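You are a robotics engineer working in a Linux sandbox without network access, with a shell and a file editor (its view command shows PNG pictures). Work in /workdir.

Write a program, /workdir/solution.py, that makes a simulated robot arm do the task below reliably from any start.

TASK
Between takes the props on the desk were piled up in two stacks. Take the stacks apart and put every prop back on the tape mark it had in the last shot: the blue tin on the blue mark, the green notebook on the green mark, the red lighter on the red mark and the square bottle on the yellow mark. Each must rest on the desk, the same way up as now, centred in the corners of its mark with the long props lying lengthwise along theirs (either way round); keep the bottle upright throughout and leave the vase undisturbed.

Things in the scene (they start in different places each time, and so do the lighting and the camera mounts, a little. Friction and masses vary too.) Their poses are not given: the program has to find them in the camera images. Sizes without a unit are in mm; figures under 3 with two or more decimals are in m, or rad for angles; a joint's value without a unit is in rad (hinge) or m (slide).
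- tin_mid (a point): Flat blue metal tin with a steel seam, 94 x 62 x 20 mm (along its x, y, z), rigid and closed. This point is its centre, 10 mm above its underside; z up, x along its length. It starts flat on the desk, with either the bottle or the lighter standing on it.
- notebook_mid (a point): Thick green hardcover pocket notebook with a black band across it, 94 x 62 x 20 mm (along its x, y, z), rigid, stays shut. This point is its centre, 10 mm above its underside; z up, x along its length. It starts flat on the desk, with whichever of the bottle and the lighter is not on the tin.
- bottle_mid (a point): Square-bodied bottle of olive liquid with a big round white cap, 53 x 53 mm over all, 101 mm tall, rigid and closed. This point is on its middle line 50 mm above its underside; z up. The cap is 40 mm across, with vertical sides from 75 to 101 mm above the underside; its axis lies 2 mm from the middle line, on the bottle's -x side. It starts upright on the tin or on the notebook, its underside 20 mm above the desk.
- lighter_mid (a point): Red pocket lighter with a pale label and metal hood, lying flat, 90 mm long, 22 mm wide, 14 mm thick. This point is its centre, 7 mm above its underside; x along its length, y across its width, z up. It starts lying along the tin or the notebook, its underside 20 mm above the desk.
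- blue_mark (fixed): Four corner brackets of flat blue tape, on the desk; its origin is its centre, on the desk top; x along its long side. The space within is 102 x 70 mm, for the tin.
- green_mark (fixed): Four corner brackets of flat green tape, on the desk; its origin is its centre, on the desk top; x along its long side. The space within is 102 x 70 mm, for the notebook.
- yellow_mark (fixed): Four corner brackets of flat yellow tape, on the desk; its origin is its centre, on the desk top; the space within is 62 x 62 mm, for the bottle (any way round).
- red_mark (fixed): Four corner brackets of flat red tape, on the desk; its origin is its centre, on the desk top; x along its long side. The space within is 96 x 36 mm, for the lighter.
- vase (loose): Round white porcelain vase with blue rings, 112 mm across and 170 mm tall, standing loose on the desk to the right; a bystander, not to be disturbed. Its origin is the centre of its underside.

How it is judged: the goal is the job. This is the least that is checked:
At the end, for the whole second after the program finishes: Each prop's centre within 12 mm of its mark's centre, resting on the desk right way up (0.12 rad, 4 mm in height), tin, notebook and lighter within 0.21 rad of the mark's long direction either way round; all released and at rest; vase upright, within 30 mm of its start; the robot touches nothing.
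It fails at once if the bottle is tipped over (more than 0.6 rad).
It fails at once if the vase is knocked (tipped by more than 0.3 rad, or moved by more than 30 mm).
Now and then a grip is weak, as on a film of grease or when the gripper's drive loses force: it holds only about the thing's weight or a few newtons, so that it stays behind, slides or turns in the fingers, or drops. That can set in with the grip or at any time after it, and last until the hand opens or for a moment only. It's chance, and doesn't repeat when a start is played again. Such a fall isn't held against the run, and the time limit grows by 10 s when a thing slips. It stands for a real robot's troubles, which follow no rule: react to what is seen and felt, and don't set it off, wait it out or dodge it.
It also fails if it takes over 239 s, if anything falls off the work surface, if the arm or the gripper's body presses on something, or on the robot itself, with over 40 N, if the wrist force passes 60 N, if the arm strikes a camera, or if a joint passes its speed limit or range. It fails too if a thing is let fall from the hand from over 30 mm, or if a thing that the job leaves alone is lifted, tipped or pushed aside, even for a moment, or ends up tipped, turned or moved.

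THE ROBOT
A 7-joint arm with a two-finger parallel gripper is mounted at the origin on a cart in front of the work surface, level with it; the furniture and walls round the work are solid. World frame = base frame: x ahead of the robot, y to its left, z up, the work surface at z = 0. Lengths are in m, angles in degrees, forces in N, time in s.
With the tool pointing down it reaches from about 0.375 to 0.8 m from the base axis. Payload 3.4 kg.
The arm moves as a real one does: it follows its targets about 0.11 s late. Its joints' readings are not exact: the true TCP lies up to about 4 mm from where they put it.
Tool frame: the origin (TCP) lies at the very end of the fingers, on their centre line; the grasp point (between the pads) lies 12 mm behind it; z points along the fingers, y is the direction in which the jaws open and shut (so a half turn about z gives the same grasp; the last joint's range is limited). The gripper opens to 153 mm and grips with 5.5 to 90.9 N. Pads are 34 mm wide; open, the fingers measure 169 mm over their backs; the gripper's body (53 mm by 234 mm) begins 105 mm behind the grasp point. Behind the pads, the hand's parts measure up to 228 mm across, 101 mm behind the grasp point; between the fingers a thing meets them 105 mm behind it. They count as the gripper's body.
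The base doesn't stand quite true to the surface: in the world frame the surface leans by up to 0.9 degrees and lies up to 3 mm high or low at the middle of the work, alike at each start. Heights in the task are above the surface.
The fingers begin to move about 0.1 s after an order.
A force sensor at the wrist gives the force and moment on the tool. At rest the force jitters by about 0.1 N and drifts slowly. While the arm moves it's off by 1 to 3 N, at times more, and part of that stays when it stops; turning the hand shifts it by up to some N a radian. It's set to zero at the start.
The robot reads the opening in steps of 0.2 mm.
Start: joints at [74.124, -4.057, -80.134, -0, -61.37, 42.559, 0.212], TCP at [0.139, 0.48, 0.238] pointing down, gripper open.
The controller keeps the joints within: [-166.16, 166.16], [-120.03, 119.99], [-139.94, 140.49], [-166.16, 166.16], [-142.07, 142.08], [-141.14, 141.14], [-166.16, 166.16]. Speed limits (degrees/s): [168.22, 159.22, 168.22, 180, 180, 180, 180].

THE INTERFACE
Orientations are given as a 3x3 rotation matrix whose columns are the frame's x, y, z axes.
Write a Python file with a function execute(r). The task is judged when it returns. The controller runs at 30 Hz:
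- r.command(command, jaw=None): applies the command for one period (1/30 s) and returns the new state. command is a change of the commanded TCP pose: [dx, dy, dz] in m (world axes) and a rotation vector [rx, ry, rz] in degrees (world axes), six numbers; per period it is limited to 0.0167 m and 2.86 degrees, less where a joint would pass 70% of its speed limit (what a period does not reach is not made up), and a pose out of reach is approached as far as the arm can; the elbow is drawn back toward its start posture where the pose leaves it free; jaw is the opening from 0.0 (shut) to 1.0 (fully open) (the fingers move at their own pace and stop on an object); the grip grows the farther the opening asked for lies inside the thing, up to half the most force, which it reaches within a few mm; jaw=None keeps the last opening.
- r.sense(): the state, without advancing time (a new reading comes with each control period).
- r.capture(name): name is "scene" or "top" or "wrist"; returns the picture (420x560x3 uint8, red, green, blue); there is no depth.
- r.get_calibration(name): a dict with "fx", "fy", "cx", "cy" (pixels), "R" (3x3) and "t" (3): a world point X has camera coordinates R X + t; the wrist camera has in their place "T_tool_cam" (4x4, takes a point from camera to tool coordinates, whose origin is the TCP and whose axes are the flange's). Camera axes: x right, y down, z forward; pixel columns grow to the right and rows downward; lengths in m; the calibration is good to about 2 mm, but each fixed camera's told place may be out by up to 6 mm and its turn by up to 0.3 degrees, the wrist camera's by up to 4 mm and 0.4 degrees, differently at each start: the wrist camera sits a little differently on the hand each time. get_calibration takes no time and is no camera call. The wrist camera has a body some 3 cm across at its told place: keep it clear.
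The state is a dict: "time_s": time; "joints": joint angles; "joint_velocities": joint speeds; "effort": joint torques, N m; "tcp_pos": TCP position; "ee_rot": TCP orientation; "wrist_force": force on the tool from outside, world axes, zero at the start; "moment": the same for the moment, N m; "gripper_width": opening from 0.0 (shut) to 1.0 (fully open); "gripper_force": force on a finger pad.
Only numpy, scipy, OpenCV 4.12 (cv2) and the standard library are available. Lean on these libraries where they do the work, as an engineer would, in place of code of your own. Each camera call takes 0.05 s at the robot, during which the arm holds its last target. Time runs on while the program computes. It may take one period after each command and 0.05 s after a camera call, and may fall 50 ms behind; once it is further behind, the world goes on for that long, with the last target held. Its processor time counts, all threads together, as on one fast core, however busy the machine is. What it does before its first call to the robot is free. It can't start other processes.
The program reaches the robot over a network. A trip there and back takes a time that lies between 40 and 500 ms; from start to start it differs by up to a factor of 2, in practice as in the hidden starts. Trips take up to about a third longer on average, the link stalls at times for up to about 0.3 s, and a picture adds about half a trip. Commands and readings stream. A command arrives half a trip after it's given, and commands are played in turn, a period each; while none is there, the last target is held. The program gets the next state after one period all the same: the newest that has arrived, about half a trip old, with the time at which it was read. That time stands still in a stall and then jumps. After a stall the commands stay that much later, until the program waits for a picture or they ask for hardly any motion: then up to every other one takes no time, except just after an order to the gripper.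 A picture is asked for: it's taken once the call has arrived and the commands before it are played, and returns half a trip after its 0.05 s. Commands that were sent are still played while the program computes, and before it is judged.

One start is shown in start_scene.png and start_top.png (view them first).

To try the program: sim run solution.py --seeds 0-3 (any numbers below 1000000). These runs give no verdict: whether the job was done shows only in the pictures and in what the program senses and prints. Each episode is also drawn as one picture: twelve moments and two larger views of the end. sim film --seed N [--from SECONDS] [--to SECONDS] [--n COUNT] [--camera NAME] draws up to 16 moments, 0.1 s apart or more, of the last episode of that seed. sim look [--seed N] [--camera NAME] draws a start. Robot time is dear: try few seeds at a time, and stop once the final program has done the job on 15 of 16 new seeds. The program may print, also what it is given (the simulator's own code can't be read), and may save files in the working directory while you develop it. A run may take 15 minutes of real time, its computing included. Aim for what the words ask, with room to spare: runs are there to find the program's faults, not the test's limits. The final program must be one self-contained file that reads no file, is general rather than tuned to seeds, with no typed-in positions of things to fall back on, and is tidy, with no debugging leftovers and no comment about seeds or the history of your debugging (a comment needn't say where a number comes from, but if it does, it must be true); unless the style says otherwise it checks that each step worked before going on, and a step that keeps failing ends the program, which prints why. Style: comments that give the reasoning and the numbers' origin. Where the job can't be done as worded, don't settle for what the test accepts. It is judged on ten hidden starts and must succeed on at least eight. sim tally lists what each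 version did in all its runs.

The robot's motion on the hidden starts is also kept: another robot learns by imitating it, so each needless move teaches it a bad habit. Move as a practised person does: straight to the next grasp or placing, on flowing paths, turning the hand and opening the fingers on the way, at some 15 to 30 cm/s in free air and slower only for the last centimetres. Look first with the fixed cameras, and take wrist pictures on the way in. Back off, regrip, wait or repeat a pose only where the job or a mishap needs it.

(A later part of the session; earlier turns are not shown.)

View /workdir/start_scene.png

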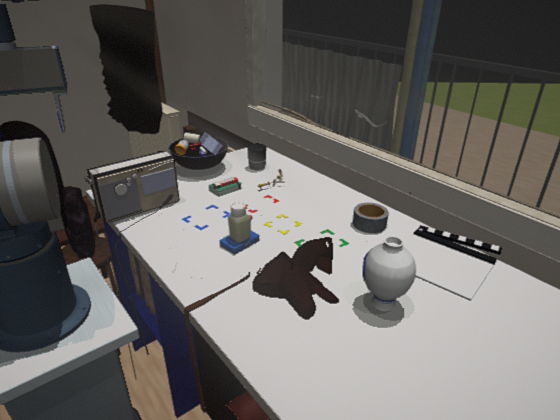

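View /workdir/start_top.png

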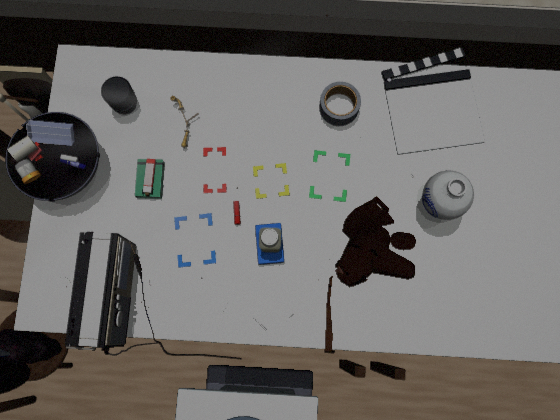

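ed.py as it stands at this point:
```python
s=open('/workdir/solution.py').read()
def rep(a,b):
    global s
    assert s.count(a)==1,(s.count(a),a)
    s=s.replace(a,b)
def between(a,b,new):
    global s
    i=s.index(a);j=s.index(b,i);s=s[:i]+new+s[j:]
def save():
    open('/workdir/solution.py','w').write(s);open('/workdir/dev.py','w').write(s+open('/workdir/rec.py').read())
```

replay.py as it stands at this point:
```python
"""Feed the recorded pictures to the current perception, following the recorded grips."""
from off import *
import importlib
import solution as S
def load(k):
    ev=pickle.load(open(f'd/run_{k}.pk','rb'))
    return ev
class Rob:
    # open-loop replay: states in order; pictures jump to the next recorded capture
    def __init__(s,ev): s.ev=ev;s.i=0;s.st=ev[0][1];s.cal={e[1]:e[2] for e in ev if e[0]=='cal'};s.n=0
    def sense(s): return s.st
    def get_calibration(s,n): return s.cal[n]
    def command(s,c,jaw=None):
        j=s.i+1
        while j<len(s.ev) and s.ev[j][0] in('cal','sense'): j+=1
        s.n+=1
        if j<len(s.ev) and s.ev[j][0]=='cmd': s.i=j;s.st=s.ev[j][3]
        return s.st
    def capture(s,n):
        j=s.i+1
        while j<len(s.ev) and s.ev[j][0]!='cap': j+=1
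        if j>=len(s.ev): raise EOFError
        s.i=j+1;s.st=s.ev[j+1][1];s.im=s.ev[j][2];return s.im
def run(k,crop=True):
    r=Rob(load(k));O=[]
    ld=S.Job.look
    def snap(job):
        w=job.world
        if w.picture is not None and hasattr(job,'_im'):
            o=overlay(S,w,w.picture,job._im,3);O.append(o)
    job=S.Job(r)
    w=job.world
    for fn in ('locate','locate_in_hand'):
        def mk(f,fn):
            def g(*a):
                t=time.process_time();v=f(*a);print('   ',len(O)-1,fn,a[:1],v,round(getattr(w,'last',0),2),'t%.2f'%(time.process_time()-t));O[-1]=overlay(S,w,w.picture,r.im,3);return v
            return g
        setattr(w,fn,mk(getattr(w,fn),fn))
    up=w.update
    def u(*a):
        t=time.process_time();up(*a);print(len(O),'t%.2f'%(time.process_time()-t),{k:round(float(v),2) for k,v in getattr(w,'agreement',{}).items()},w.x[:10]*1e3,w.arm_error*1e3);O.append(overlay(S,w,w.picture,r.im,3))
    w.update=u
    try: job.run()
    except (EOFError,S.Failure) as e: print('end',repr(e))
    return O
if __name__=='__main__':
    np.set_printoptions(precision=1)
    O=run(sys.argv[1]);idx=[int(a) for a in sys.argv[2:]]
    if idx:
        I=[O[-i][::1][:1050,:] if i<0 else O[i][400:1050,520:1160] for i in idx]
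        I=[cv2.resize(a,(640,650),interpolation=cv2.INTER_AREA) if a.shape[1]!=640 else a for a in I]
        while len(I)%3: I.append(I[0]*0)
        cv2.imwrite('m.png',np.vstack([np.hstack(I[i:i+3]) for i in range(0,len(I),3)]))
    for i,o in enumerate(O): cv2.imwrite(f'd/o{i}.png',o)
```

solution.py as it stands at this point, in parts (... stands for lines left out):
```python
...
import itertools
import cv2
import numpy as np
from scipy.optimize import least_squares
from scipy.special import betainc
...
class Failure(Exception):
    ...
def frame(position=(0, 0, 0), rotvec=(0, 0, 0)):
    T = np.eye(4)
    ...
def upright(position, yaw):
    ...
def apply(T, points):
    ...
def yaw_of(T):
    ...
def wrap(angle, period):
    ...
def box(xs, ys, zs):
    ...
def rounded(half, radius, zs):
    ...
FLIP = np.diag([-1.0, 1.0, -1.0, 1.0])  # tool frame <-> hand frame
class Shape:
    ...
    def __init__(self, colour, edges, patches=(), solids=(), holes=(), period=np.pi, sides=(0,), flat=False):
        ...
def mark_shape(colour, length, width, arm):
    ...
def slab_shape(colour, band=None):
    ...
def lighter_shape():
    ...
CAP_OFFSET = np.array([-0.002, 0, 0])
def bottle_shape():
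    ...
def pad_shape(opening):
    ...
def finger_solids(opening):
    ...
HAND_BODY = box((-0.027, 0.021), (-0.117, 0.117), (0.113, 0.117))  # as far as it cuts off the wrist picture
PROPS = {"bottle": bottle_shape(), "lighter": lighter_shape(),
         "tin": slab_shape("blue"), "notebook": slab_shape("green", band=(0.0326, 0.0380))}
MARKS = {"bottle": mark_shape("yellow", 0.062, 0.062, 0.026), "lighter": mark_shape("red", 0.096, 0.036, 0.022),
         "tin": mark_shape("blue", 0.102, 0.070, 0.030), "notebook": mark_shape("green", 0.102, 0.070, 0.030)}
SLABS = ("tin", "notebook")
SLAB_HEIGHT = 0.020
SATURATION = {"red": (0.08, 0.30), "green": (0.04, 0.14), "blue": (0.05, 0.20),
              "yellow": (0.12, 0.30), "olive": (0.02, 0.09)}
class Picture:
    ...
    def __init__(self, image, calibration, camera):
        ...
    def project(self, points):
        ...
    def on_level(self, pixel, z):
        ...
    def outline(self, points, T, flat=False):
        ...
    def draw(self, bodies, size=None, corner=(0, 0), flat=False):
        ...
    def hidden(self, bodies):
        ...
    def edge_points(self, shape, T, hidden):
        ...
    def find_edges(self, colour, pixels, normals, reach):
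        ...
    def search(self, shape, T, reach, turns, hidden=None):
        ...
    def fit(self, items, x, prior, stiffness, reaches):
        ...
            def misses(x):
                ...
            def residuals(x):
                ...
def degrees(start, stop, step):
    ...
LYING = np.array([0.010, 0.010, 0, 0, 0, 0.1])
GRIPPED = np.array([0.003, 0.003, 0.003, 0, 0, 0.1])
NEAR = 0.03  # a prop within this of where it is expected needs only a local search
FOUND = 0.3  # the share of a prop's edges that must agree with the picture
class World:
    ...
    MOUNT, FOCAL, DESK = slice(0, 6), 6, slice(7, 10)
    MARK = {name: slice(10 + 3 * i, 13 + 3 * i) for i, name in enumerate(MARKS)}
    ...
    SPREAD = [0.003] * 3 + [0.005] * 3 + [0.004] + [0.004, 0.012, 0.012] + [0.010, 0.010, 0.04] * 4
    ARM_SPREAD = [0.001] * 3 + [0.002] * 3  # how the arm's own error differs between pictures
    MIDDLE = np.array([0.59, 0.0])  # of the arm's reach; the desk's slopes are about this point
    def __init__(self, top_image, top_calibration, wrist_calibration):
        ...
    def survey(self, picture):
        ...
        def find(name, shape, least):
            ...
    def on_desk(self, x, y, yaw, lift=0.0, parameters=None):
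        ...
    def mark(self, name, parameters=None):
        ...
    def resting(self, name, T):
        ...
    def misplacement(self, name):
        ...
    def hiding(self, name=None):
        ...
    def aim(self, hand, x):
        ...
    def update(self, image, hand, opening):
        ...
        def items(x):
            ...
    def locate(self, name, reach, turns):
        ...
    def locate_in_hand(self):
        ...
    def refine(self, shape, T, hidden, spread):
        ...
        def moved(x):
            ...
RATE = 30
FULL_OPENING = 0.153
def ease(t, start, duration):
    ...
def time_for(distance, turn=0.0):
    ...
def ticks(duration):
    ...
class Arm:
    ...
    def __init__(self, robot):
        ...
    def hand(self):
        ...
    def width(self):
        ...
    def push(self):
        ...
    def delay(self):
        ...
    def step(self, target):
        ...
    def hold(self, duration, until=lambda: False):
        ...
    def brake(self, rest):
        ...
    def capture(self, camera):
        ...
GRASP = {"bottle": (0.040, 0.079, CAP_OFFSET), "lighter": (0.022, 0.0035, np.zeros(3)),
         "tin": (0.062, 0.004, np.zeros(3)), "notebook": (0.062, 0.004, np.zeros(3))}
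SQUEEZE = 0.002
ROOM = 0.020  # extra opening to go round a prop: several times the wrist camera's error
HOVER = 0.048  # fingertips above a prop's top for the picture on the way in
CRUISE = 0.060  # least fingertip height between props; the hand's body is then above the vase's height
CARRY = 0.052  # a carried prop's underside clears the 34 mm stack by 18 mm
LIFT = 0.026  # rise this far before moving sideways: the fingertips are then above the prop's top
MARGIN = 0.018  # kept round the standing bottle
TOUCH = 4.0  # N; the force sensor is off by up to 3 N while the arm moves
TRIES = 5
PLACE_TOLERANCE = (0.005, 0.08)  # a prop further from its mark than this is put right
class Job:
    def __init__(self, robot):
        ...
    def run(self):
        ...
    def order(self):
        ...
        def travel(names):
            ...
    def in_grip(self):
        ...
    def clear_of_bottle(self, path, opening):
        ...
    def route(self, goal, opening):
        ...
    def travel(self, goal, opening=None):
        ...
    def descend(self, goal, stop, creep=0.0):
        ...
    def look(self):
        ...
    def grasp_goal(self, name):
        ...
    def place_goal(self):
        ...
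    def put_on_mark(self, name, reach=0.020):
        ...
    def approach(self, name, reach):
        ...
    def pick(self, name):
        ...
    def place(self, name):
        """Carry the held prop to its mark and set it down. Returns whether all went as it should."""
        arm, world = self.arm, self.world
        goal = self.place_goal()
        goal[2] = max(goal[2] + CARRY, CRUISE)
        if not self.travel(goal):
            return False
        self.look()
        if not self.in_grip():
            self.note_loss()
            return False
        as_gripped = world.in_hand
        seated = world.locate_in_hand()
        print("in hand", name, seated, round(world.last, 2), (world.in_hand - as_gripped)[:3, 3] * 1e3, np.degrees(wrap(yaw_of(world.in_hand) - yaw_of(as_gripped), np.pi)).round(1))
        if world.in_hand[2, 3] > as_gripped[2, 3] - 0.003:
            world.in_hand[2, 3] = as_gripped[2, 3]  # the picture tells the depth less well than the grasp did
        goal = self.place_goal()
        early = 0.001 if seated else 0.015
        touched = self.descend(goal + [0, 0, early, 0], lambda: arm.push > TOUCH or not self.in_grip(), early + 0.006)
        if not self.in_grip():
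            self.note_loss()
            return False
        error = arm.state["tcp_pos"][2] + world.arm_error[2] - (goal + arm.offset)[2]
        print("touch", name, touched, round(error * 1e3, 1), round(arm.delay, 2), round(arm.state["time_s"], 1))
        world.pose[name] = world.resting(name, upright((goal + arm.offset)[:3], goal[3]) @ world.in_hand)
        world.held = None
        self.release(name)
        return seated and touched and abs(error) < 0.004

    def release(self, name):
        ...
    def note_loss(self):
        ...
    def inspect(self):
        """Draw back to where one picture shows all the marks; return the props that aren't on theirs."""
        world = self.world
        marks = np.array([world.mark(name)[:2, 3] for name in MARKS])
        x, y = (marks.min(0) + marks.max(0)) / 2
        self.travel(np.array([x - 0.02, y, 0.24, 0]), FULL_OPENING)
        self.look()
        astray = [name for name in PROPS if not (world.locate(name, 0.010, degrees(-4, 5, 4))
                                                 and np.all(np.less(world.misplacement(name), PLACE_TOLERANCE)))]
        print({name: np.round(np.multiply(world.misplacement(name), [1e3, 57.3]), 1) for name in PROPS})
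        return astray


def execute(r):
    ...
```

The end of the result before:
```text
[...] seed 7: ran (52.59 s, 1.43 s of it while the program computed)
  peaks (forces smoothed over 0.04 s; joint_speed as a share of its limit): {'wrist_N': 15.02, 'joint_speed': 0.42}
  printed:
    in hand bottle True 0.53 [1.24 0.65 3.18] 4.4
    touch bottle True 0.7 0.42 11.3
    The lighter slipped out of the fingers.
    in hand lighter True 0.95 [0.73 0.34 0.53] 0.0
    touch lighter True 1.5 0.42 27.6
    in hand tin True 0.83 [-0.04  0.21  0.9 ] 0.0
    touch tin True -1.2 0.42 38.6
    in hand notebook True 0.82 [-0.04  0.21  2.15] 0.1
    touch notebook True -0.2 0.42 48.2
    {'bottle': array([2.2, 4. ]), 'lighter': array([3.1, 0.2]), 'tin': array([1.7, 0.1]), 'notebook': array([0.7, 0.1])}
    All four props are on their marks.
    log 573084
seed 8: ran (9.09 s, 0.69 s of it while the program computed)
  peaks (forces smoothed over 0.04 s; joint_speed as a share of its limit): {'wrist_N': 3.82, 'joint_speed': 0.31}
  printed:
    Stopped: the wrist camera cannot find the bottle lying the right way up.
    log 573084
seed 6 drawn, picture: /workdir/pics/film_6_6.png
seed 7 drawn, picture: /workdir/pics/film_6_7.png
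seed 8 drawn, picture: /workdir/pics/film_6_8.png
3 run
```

```bash
cd /workdir; sed -i "s/k='%d'.*/k='%05d'%(abs(r.get_calibration('top')['t'][0])*1e7%1e5)/" rec.py; mv d/run_573084.pk d/run_s8.pk; python3 replay.py s8; python3 -c "
import cv2,numpy as np
cv2.imwrite('m.png',cv2.resize(np.hstack([cv2.imread(f'd/o{i}.png') for i in (0,1)]),None,fx=.6,fy=.6,interpolation=cv2.INTER_AREA))"
```

View /workdir/m.png

View /workdir/pics/film_6_7.png

```text
0 t0.32 {'lighter': 0.99, 'tin': 0.99, 'notebook': 0.99, 'pads': 0.97} [ 0.7 -1.5  2.1  1.7 -3.9  2.2  0.1 -3.7  4.7 10.8] [-0.  -0.1  0.2]
    0 locate ('bottle',) True 0.55 t0.18
1 t0.10 {'bottle': 0.99, 'lighter': 0.99, 'tin': 1.0} [ 0.4 -1.   2.   4.2 -2.9 -0.1 -0.1 -3.3  7.3 11.1] [-0.9 -0.4 -0.1]
    1 locate_in_hand () True 0.53 t0.01
in hand bottle True 0.53 [1.2 0.7 3.2] 4.4
touch bottle True 0.7 0.42 11.3
2 t0.04 {'bottle': 0.99, 'pads': 0.89} [ 0.6 -0.9  2.1  4.7 -3.7  0.2 -0.6 -2.9  9.6 11.6] [-0.9  0.1 -0.4]
    2 locate ('lighter',) True 0.93 t0.08
The lighter slipped out of the fingers.
3 t0.04 {'bottle': 0.98, 'pads': 0.94} [ 0.9 -1.   2.   4.5 -5.   1.5 -0.5 -2.6 10.7 12.2] [-0.8 -0.3 -0.2]
    3 locate ('lighter',) True 0.91 t0.21
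4 t0.23 {'bottle': 0.99, 'lighter': 0.99, 'tin': 1.0, 'notebook': 0.99} [ 0.7 -0.8  1.8  5.4 -4.5  0.6  0.4 -2.9  9.7 13.9] [0.9 0.4 0.4]
    4 locate_in_hand () True 0.95 t0.02
in hand lighter True 0.95 [0.7 0.3 0.5] 0.0
touch lighter True 1.5 0.42 27.6
5 t0.16 {'bottle': 0.99, 'pads': 0.96} [ 0.8 -0.7  1.8  6.1 -4.9  1.2  0.5 -2.8 10.6 13.8] [-0.9 -0.1 -0.4]
    5 locate ('tin',) True 0.93 t0.07
6 t0.04 {'lighter': 0.99, 'tin': 0.99} [ 0.8 -0.8  1.9  5.7 -4.7  0.8  0.1 -2.7 10.6 13.9] [ 0.3  0.6 -0.4]
    6 locate_in_hand () True 0.83 t0.01
in hand tin True 0.83 [-0.   0.2  0.9] 0.0
touch tin True -1.2 0.42 38.6
7 t0.24 {'lighter': 0.99, 'tin': 1.0, 'notebook': 0.99, 'pads': 0.95} [ 0.8 -0.7  1.8  6.1 -4.6  0.7  0.7 -3.  11.  13.8] [1.6 0.7 0.6]
    7 locate ('notebook',) True 0.77 t0.19
8 t0.12 {'lighter': 0.99, 'notebook': 0.99} [ 0.6 -0.8  1.8  5.6 -3.9  0.1  1.  -3.2 10.2 13.5] [1.3 0.5 1.1]
    8 locate_in_hand () True 0.82 t0.01
in hand notebook True 0.82 [-0.   0.2  2.1] 0.1
touch notebook True -0.2 0.42 48.2
9 t0.21 {'bottle': 0.98, 'lighter': 0.99, 'tin': 1.0, 'notebook': 0.99, 'pads': 0.86} [ 0.7 -0.7  1.7  6.1 -4.2  1.4  1.2 -3.2 10.3 13.5] [ 0.5 -0.4 -0. ]
    9 locate ('bottle',) True 0.62 t0.10
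    9 locate ('lighter',) True 0.66 t0.05
    9 locate ('tin',) True 0.66 t0.03
    9 locate ('notebook',) True 0.7 t0.05
{'bottle': array([2.2, 4. ]), 'lighter': array([3.1, 0.2]), 'tin': array([1.7, 0.1]), 'notebook': array([0.7, 0.1])}
All four props are on their marks.
```

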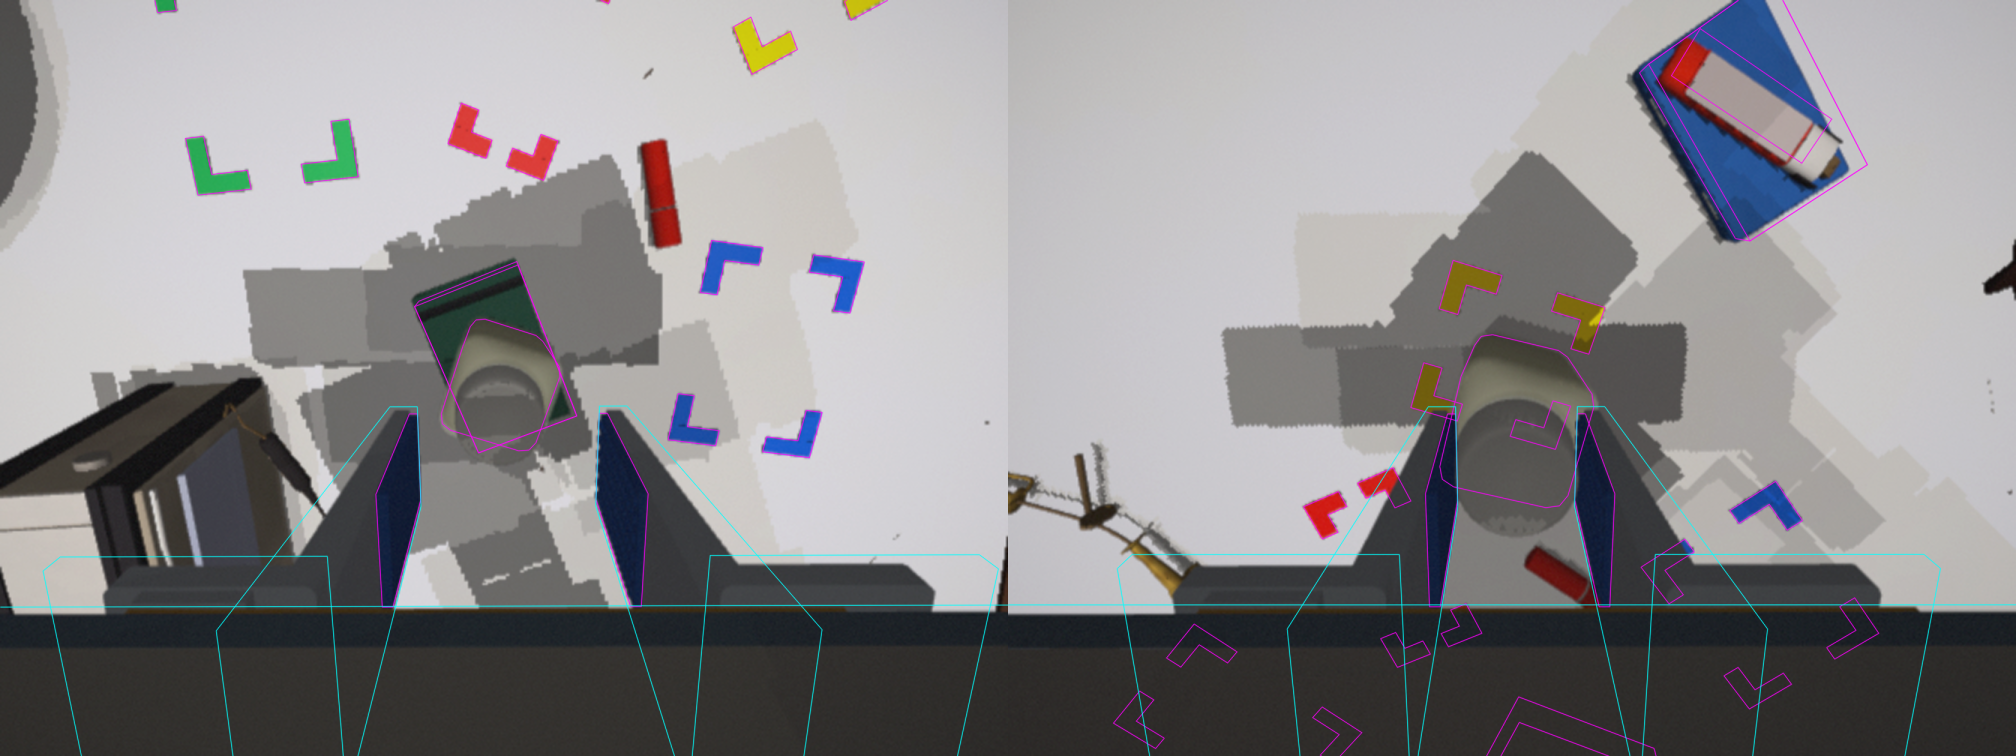

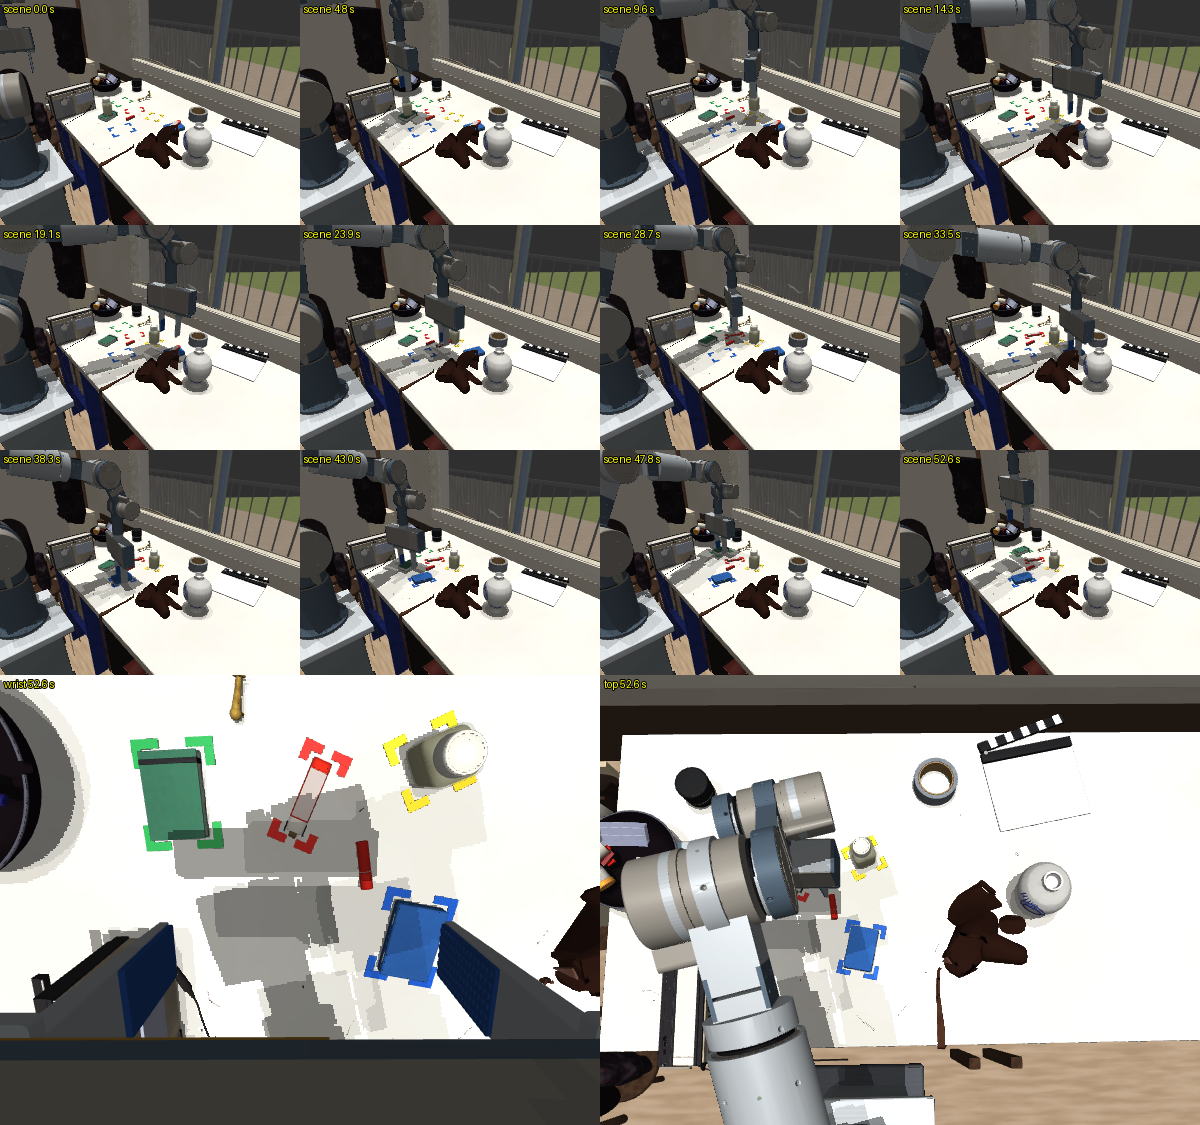

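```bash
cd /workdir; mv d/run_s8.pk d/run_s7.pk; python3 -c "
import cv2,numpy as np
c=lambda i,x,y,h:cv2.resize(cv2.imread(f'd/o{i}.png')[y-h:y+h,x-h:x+h],(560,560),interpolation=cv2.INTER_CUBIC)
cv2.imwrite('m1.png',np.vstack([np.hstack([c(0,840,650,160),c(1,850,700,180),c(9,1230,240,160)]),np.hstack([c(3,850,650,200),c(4,850,750,280),c(9,860,330,170)])]))"; python3 -c "
from ed import *
save()"; sim run dev.py --seeds 8; ls d/*.pk
```

View /workdir/m1.png

```text
seed 8: ran (8.99 s, 0.55 s of it while the program computed)
  peaks (forces smoothed over 0.04 s; joint_speed as a share of its limit): {'wrist_N': 3.94, 'joint_speed': 0.31}
  printed:
    Stopped: the wrist camera cannot find the bottle lying the right way up.
    log 38607
seed 8 drawn, picture: /workdir/pics/film_7_8.png
1 run
d/p0_0.pk
d/p1.pk
d/run_38607.pk
d/run_s7.pk
```

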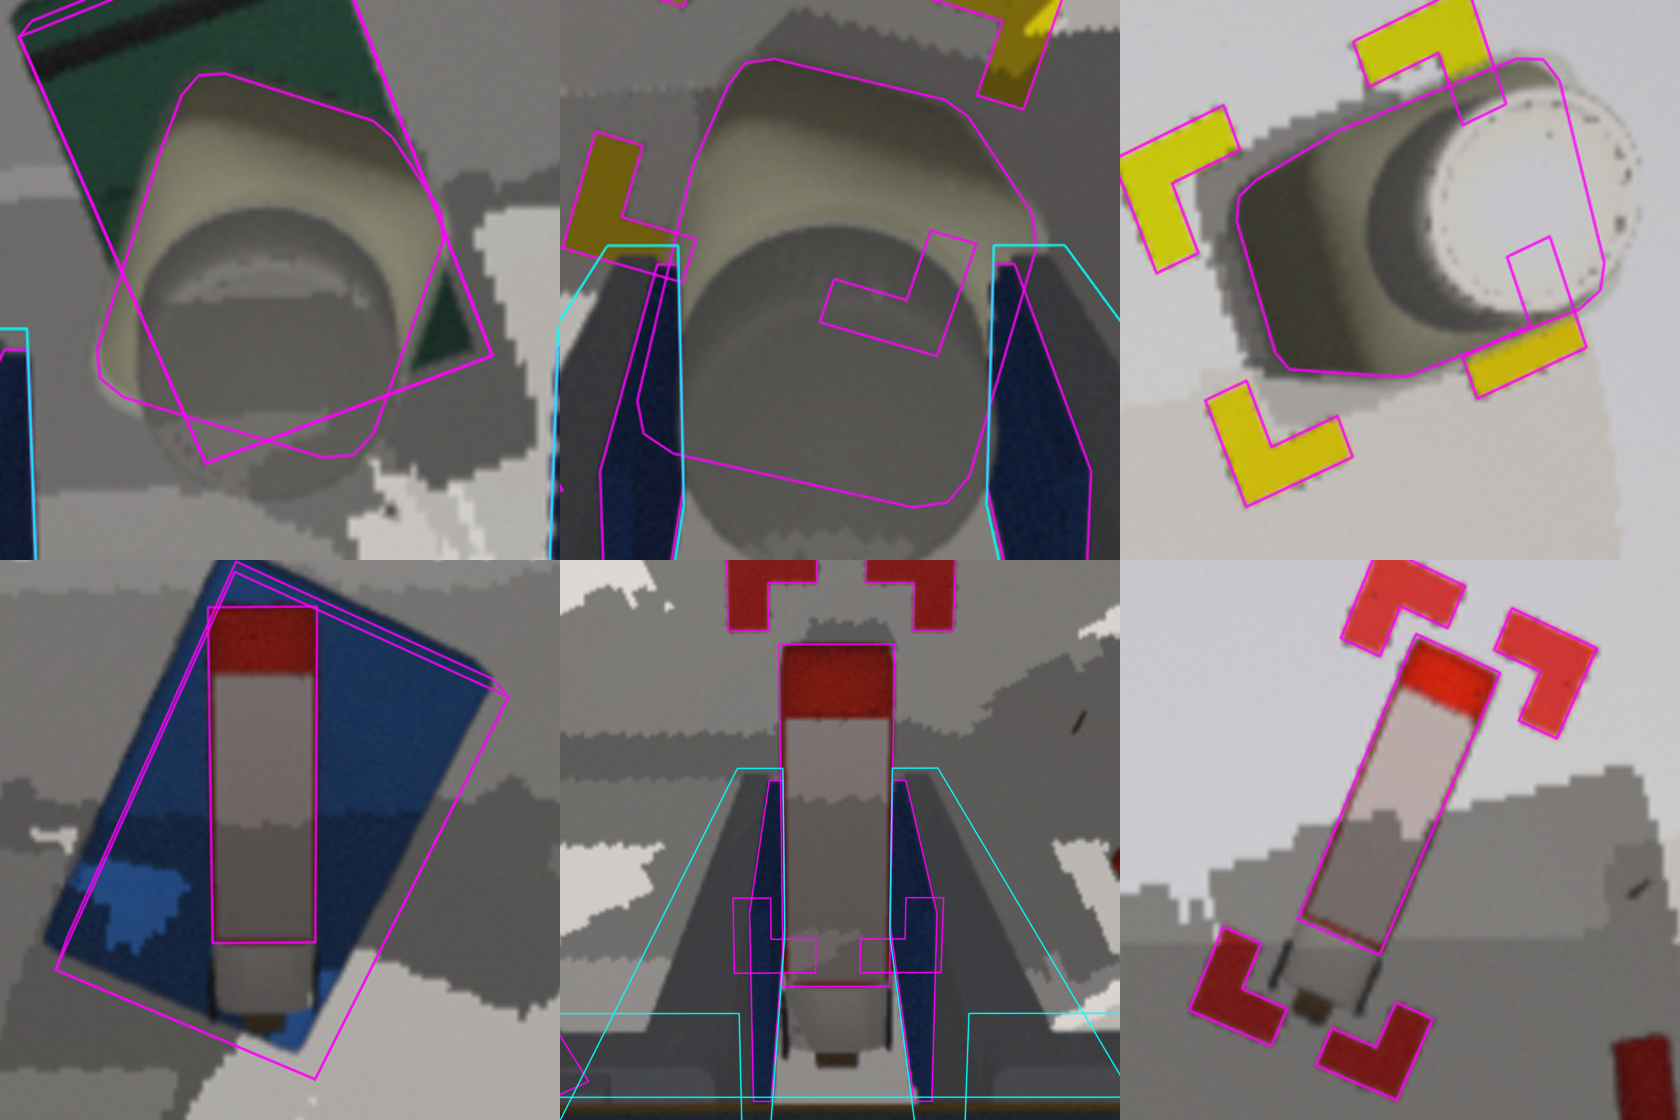

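```bash
cd /workdir; python3 - <<'E'
from ed import *
rep('''        world.pose[name] = world.resting(name, upright((goal''','''        print("   at touch", (arm.state["tcp_pos"] + world.arm_error - (goal + arm.offset)[:3]) * 1e3, "off", arm.offset[:3] * 1e3, "err", world.arm_error * 1e3)
        world.pose[name] = world.resting(name, upright((goal''')
rep("{name: np.round(np.multiply(world.misplacement(name), [1e3, 57.3]), 1) for name in PROPS}","*[(name, np.r_[(world.pose[name] - world.mark(name))[:2, 3] * 1e3, world.misplacement(name)[1] * 57.3].round(1).tolist()) for name in PROPS]")
save()
E
python3 replay.py s7 | grep -E "touch|bottle', \["; python3 - <<'E'
import pickle,numpy as np
np.set_printoptions(precision=1,suppress=True,linewidth=150)
ev=pickle.load(open('/workdir/d/run_s7.pk','rb'))
p=ev[0][1]['tcp_pos'].copy();last=0
for i,e in enumerate(ev):
    if e[0]=='cmd':
        p=p+e[1][:3];s=e[3]
        if (16<s['time_s']<18.2 or 25.2<s['time_s']<28.6) and i%2==0: print(round(s['time_s'],2),p*1e3,s['tcp_pos']*1e3,s['wrist_force'],round(e[2]*153,1),round(s['gripper_width']*153,1),round(s['gripper_force'],1))
    elif e[0]=='cap': print('cap',ev[i+1][1]['time_s'],(ev[i+1][1]['tcp_pos']-p)*1e3)
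E
python3 replay.py 38607;python3 -c "
import cv2,numpy as np
cv2.imwrite('m.png',cv2.resize(np.hstack([cv2.imread(f'd/o{i}.png') for i in (0,1)]),None,fx=.6,fy=.6,interpolation=cv2.INTER_AREA))"
```

View /workdir/m.png

```text
touch bottle True 0.7 0.42 11.3
   at touch [ 0.5 -0.2  0.7] off [-0.8  0.1  0.6] err [-0.9 -0.4 -0.1]
touch lighter True 1.5 0.42 27.6
   at touch [0.1 0.3 1.5] off [0.9 0.7 1.1] err [0.9 0.4 0.4]
touch tin True -1.2 0.42 38.6
   at touch [-0.   0.  -1.2] off [0.5 1.  0.2] err [ 0.3  0.6 -0.4]
touch notebook True -0.2 0.42 48.2
   at touch [ 0.4  0.4 -0.2] off [1.4 0.9 2. ] err [1.3 0.5 1.1]
('bottle', [0.7, 2.1, 4.0]) ('lighter', [-1.7, 2.6, 0.2]) ('tin', [1.2, 1.2, 0.1]) ('notebook', [-0.2, 0.7, 0.1])
cap 0.3083 [-0. -0. -0.]
cap 4.3417 [0.2 0.4 0.8]
cap 9.4417 [0.1 0.5 0.7]
cap 14.7333 [0.4 0.6 1.1]
16.01 [ 674.8 -171.8   19.7] [ 674.1 -171.2   40.8] [-0.9 -0.2  0.1] 42.0 42.0 0.0
16.07 [ 674.8 -171.8   19. ] [ 674.1 -171.2   35.8] [-0.5 -0.7 -0.1] 42.0 42.0 0.0
16.14 [ 674.8 -171.8   18.8] [ 674.2 -171.2   30.4] [-0.2 -0.3 -0.2] 42.0 42.0 0.0
16.21 [ 674.8 -171.8   18.7] [ 674.3 -171.2   26.6] [ 0.  -0.7 -0.5] 42.0 42.0 0.0
16.27 [ 674.8 -171.8   18.7] [ 674.4 -171.2   24. ] [-0.  -0.2 -0.8] 42.0 42.0 0.0
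16.33 [ 674.8 -171.8   18.7] [ 674.6 -171.3   22. ] [-0.2 -0.7 -0.5] 20.0 42.0 0.0
16.4 [ 674.8 -171.8   18.7] [ 674.8 -171.3   20.7] [-0.1 -0.7 -0.2] 20.0 42.0 0.0
16.48 [ 674.8 -171.8   18.7] [ 675.  -171.4   20.1] [ 0.  -0.7 -0.1] 20.0 42.0 0.0
16.54 [ 674.8 -171.8   18.7] [ 675.1 -171.4   19.9] [-0.  -0.4 -0. ] 20.0 42.0 0.0
16.61 [ 674.8 -171.8   18.7] [ 675.3 -171.4   19.8] [-0.1 -0.4 -0.1] 20.0 42.0 0.0
16.67 [ 674.8 -171.8   18.7] [ 675.3 -171.5   19.8] [-0.1 -0.5 -0. ] 20.0 41.7 0.0
16.74 [ 674.8 -171.8   18.7] [ 675.4 -171.5   19.8] [-0.1 -0.5  0. ] 20.0 31.5 0.0
16.81 [ 674.8 -171.8   18.7] [ 675.4 -171.5   19.7] [ 0.  -0.6  0. ] 20.0 22.9 0.0
16.88 [ 674.8 -171.8   18.8] [ 675.4 -171.5   19.7] [-0.2 -0.4  3. ] 20.0 21.6 45.4
16.94 [ 674.8 -171.8   19.6] [ 675.4 -171.5   19.6] [ 0.  -0.5  4.3] 20.0 21.6 45.4
17.0 [ 674.8 -171.8   22. ] [ 675.4 -171.5   19.7] [ 0.4 -0.7  3.5] 20.0 21.6 45.4
17.05 [ 674.8 -171.8   26.2] [ 675.3 -171.4   19.6] [ 0.5 -0.6  1.2] 20.0 21.8 25.5
17.14 [ 674.7 -171.7   31.7] [ 674.8 -171.3   19.3] [-0.1 -0.6  0.1] 20.0 21.8 1.1
17.2 [ 674.4 -171.6   37.9] [ 674.8 -171.3   19.2] [-0.2 -0.6  3.4] 20.0 21.8 2.0
17.27 [ 672.9 -170.9   44.1] [ 674.7 -171.3   19.3] [ 0.1 -0.7  0.2] 20.0 22.0 0.2
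17.34 [ 669.9 -169.5   49.6] [ 674.4 -171.2   19.8] [ 0.2 -0.7 -0.6] 20.0 22.0 0.1
17.41 [ 665.  -167.1   54. ] [ 673.7 -171.    21.9] [-0.3 -0.7 -0.8] 20.0 21.8 0.2
17.47 [ 658.  -163.6   57.1] [ 673.5 -171.    25.7] [-0.2 -1.  -1.3] 20.0 21.8 0.4
17.53 [ 649.  -158.9   58.9] [ 673.9 -171.1   32. ] [-0.3 -0.2 -0.9] 20.0 21.3 0.0
17.61 [ 638.2 -153.1   59.7] [ 674.5 -171.1   40.3] [ 0.4 -0.9  0.1] 20.0 20.2 0.0
17.66 [ 627.5 -146.8   60. ] [ 674.  -170.7   45.7] [ 0.5 -1.  -0.2] 20.0 20.0 0.0
17.72 [ 619.8 -142.    60. ] [ 672.1 -169.7   51.4] [ 1.1 -1.   0.3] 20.0 20.0 0.0
17.8 [ 616.2 -139.7   60. ] [ 665.9 -166.7   57.3] [ 1.  -0.8  0.3] 20.0 20.0 0.0
17.87 [ 615.3 -139.1   60. ] [ 658.3 -162.9   60. ] [ 0.5 -1.  -0.3] 20.0 20.0 0.0
17.94 [ 615.2 -139.    60. ] [ 647.4 -157.3   61.5] [ 1.2 -0.5  0.3] 20.0 20.0 0.0
18.01 [ 615.2 -139.    60. ] [ 636.  -151.2   61.8] [ 0.7 -0.9  0.9] 20.0 20.0 0.0
18.07 [ 615.2 -139.    60.9] [ 624.8 -144.9   61.7] [-0.7  0.1  0.1] 20.0 20.0 0.0
18.14 [ 615.2 -139.    63.7] [ 616.7 -140.2   61.5] [-2.1  0.7 -0.6] 20.0 20.0 0.0
cap 19.9833 [0.1 0.5 1.1]
25.24 [640.  125.4  60. ] [636.1 122.8  61.2] [-0.  -0.7  0.2] 20.0 21.6 45.4
25.31 [640.  125.5  60. ] [637.6 124.   60.9] [-0.1 -0.5 -0. ] 20.0 21.6 45.4
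25.38 [640.  125.5  60. ] [638.7 124.8  60.8] [ 0.1 -0.7 -0.2] 20.0 21.6 45.5
25.45 [640.  125.5  60. ] [639.2 125.1  60.7] [-0.1 -0.8  0. ] 20.0 21.6 45.5
25.52 [640.  125.5  60. ] [639.5 125.4  60.7] [-0.3 -0.7  0.1] 20.0 21.6 45.4
cap 25.9917 [0.  0.3 0.7]
26.12 [640.  125.4  60. ] [640.1 125.8  60.6] [-0.4 -0.9 -0.1] 20.0 21.6 45.4
26.18 [639.9 125.4  59.9] [640.1 125.8  60.6] [-0.4 -0.7 -0.1] 20.0 21.6 45.4
26.27 [639.8 125.4  59.3] [640.1 125.8  60.7] [-0.4 -0.8 -0.1] 20.0 21.6 45.4
26.32 [639.5 125.3  57.5] [640.1 125.8  60.7] [-0.4 -0.8 -0.1] 20.0 21.6 45.5
26.4 [639.1 125.2  54.6] [640.1 125.8  60.7] [-0.4 -0.8 -0.1] 20.0 21.6 45.4
26.46 [638.7 125.   50.4] [640.1 125.8  60.7] [-0.4 -0.8 -0.1] 20.0 21.6 45.4
26.52 [638.3 124.9  45.3] [640.1 125.8  60.7] [-0.4 -0.8 -0.1] 20.0 21.6 45.4
26.6 [638.  124.8  39.5] [640.1 125.8  60.6] [-0.5 -0.8  0.3] 20.0 21.6 45.4
26.67 [637.7 124.7  33.4] [640.5 125.9  59.7] [ 0.1 -1.1  0.5] 20.0 21.6 45.5
26.73 [637.6 124.7  27.3] [640.3 125.9  57.7] [-0.2 -0.6  0.3] 20.0 21.6 45.4
26.79 [637.5 124.7  21.6] [639.9 125.8  54.8] [-0.6 -0.5  0.3] 20.0 21.6 45.4
26.86 [637.5 124.7  16.4] [639.3 125.7  50.2] [-0.4 -0.6  0.4] 20.0 21.6 45.4
26.93 [637.4 124.7  12.1] [638.5 125.5  44.4] [ 0.1 -1.  -0.1] 20.0 21.6 45.5
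27.0 [637.4 124.7   8.6] [637.6 125.3  37.2] [-0.2 -1.  -0.5] 20.0 21.6 45.4
27.06 [637.4 124.7   6. ] [637.1 125.2  31.5] [-0.2 -0.9 -0.3] 20.0 21.6 45.4
27.13 [637.4 124.7   4.3] [636.8 125.2  24.6] [-0.2 -1.3 -0.1] 20.0 21.6 45.4
27.2 [637.4 124.7   3.3] [636.7 125.2  19.1] [-0.3 -1.1 -0.7] 20.0 21.6 45.4
27.27 [637.4 124.7   2.7] [636.8 125.2  14.4] [-0.  -0.9 -0.8] 20.0 21.6 45.4
27.33 [637.4 124.7   2.3] [637.  125.2  10.5] [-0.3 -0.7 -0.5] 20.0 21.6 45.4
27.38 [637.4 124.7   2.1] [637.1 125.2   8.3] [-0.1 -0.9 -0.5] 20.0 21.6 45.5
27.46 [637.4 124.7   1.8] [637.3 125.3   5.9] [-0.3 -0.8 -0.6] 20.0 21.6 45.4
27.52 [637.4 124.7   1.6] [637.4 125.3   4.6] [-0.3 -0.5 -0.5] 20.0 21.6 45.4
27.6 [637.4 124.7   1.3] [637.6 125.3   3.9] [-1.1 -0.7  2.5] 20.0 21.6 45.4
27.66 [637.4 124.7   1.3] [637.6 125.3   3.8] [-1.9 -0.   5.5] 36.0 21.6 45.5
27.73 [637.4 124.7   1.9] [637.8 125.3   3.8] [-1.9 -0.5  5.7] 36.0 21.6 45.5
27.8 [637.4 124.7   2.6] [637.9 125.3   3.8] [-2.3 -0.3  7.9] 36.0 21.6 45.5
27.86 [637.4 124.7   2.7] [637.9 125.3   3.8] [-2.6 -0.5 10. ] 36.0 21.6 45.5
27.93 [637.4 124.7   2.8] [637.9 125.3   3.7] [-3.1 -0.7 11.8] 36.0 21.6 45.5
27.99 [637.4 124.7   3.6] [637.9 125.3   3.7] [-3.2 -0.9 12.9] 36.0 21.6 45.5
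28.06 [637.4 124.7   6.4] [638.4 125.3   3.5] [ 0.2 -0.6  0.6] 36.0 26.4 0.0
28.12 [637.4 124.7  11.7] [638.5 125.3   3.4] [-0.2 -0.8  0.3] 36.0 33.1 0.0
28.2 [637.4 124.7  19.5] [638.5 125.3   3.4] [-0.5 -0.9 -0. ] 36.0 35.5 0.0
28.26 [637.4 124.7  29.5] [638.4 125.2   3.4] [-0.3 -0.7  0.1] 36.0 35.8 0.0
28.32 [637.4 124.7  41.1] [638.1 125.1   3.3] [-0.  -0.7  0.2] 82.0 36.0 0.0
28.4 [637.4 124.7  53.8] [636.7 124.9   4. ] [-0.6 -0.7 -0.8] 82.0 36.0 0.0
28.47 [637.4 124.7  66.9] [635.8 124.7   7. ] [-0.8 -0.8 -1.3] 82.0 36.0 0.0
28.53 [637.5 124.6  79.6] [635.6 124.6  13.2] [-0.9 -0.8 -1.1] 82.0 36.0 0.0
cap 31.3917 [0.3 0.5 0.8]
cap 36.4167 [0.2 0.4 0.6]
cap 41.35 [0.1 0.2 0.7]
cap 46.2417 [0.1 0.3 0.9]
cap 50.95 [-0.3  0.3  0.3]
0 t0.57 {'lighter': 0.99, 'tin': 0.99, 'notebook': 0.99, 'pads': 0.96} [ 0.6 -2.   1.9  2.1 -1.6 -0.4  0.6 -2.3 -1.   7.3] [-0.  -0.   0.1]
    0 locate ('bottle',) False 0.26 t0.19
1 t0.34 {'bottle': 0.98, 'lighter': 0.99, 'tin': 0.99, 'notebook': 0.99, 'pads': 0.93} [ 0.7 -1.7  1.9  3.6 -2.3  0.8 -0.9 -2.6  0.4  7.9] [ 0.9 -0.3  0.7]
    1 locate ('bottle',) False 0.3 t0.37
end Failure('the wrist camera cannot find the bottle lying the right way up')
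```

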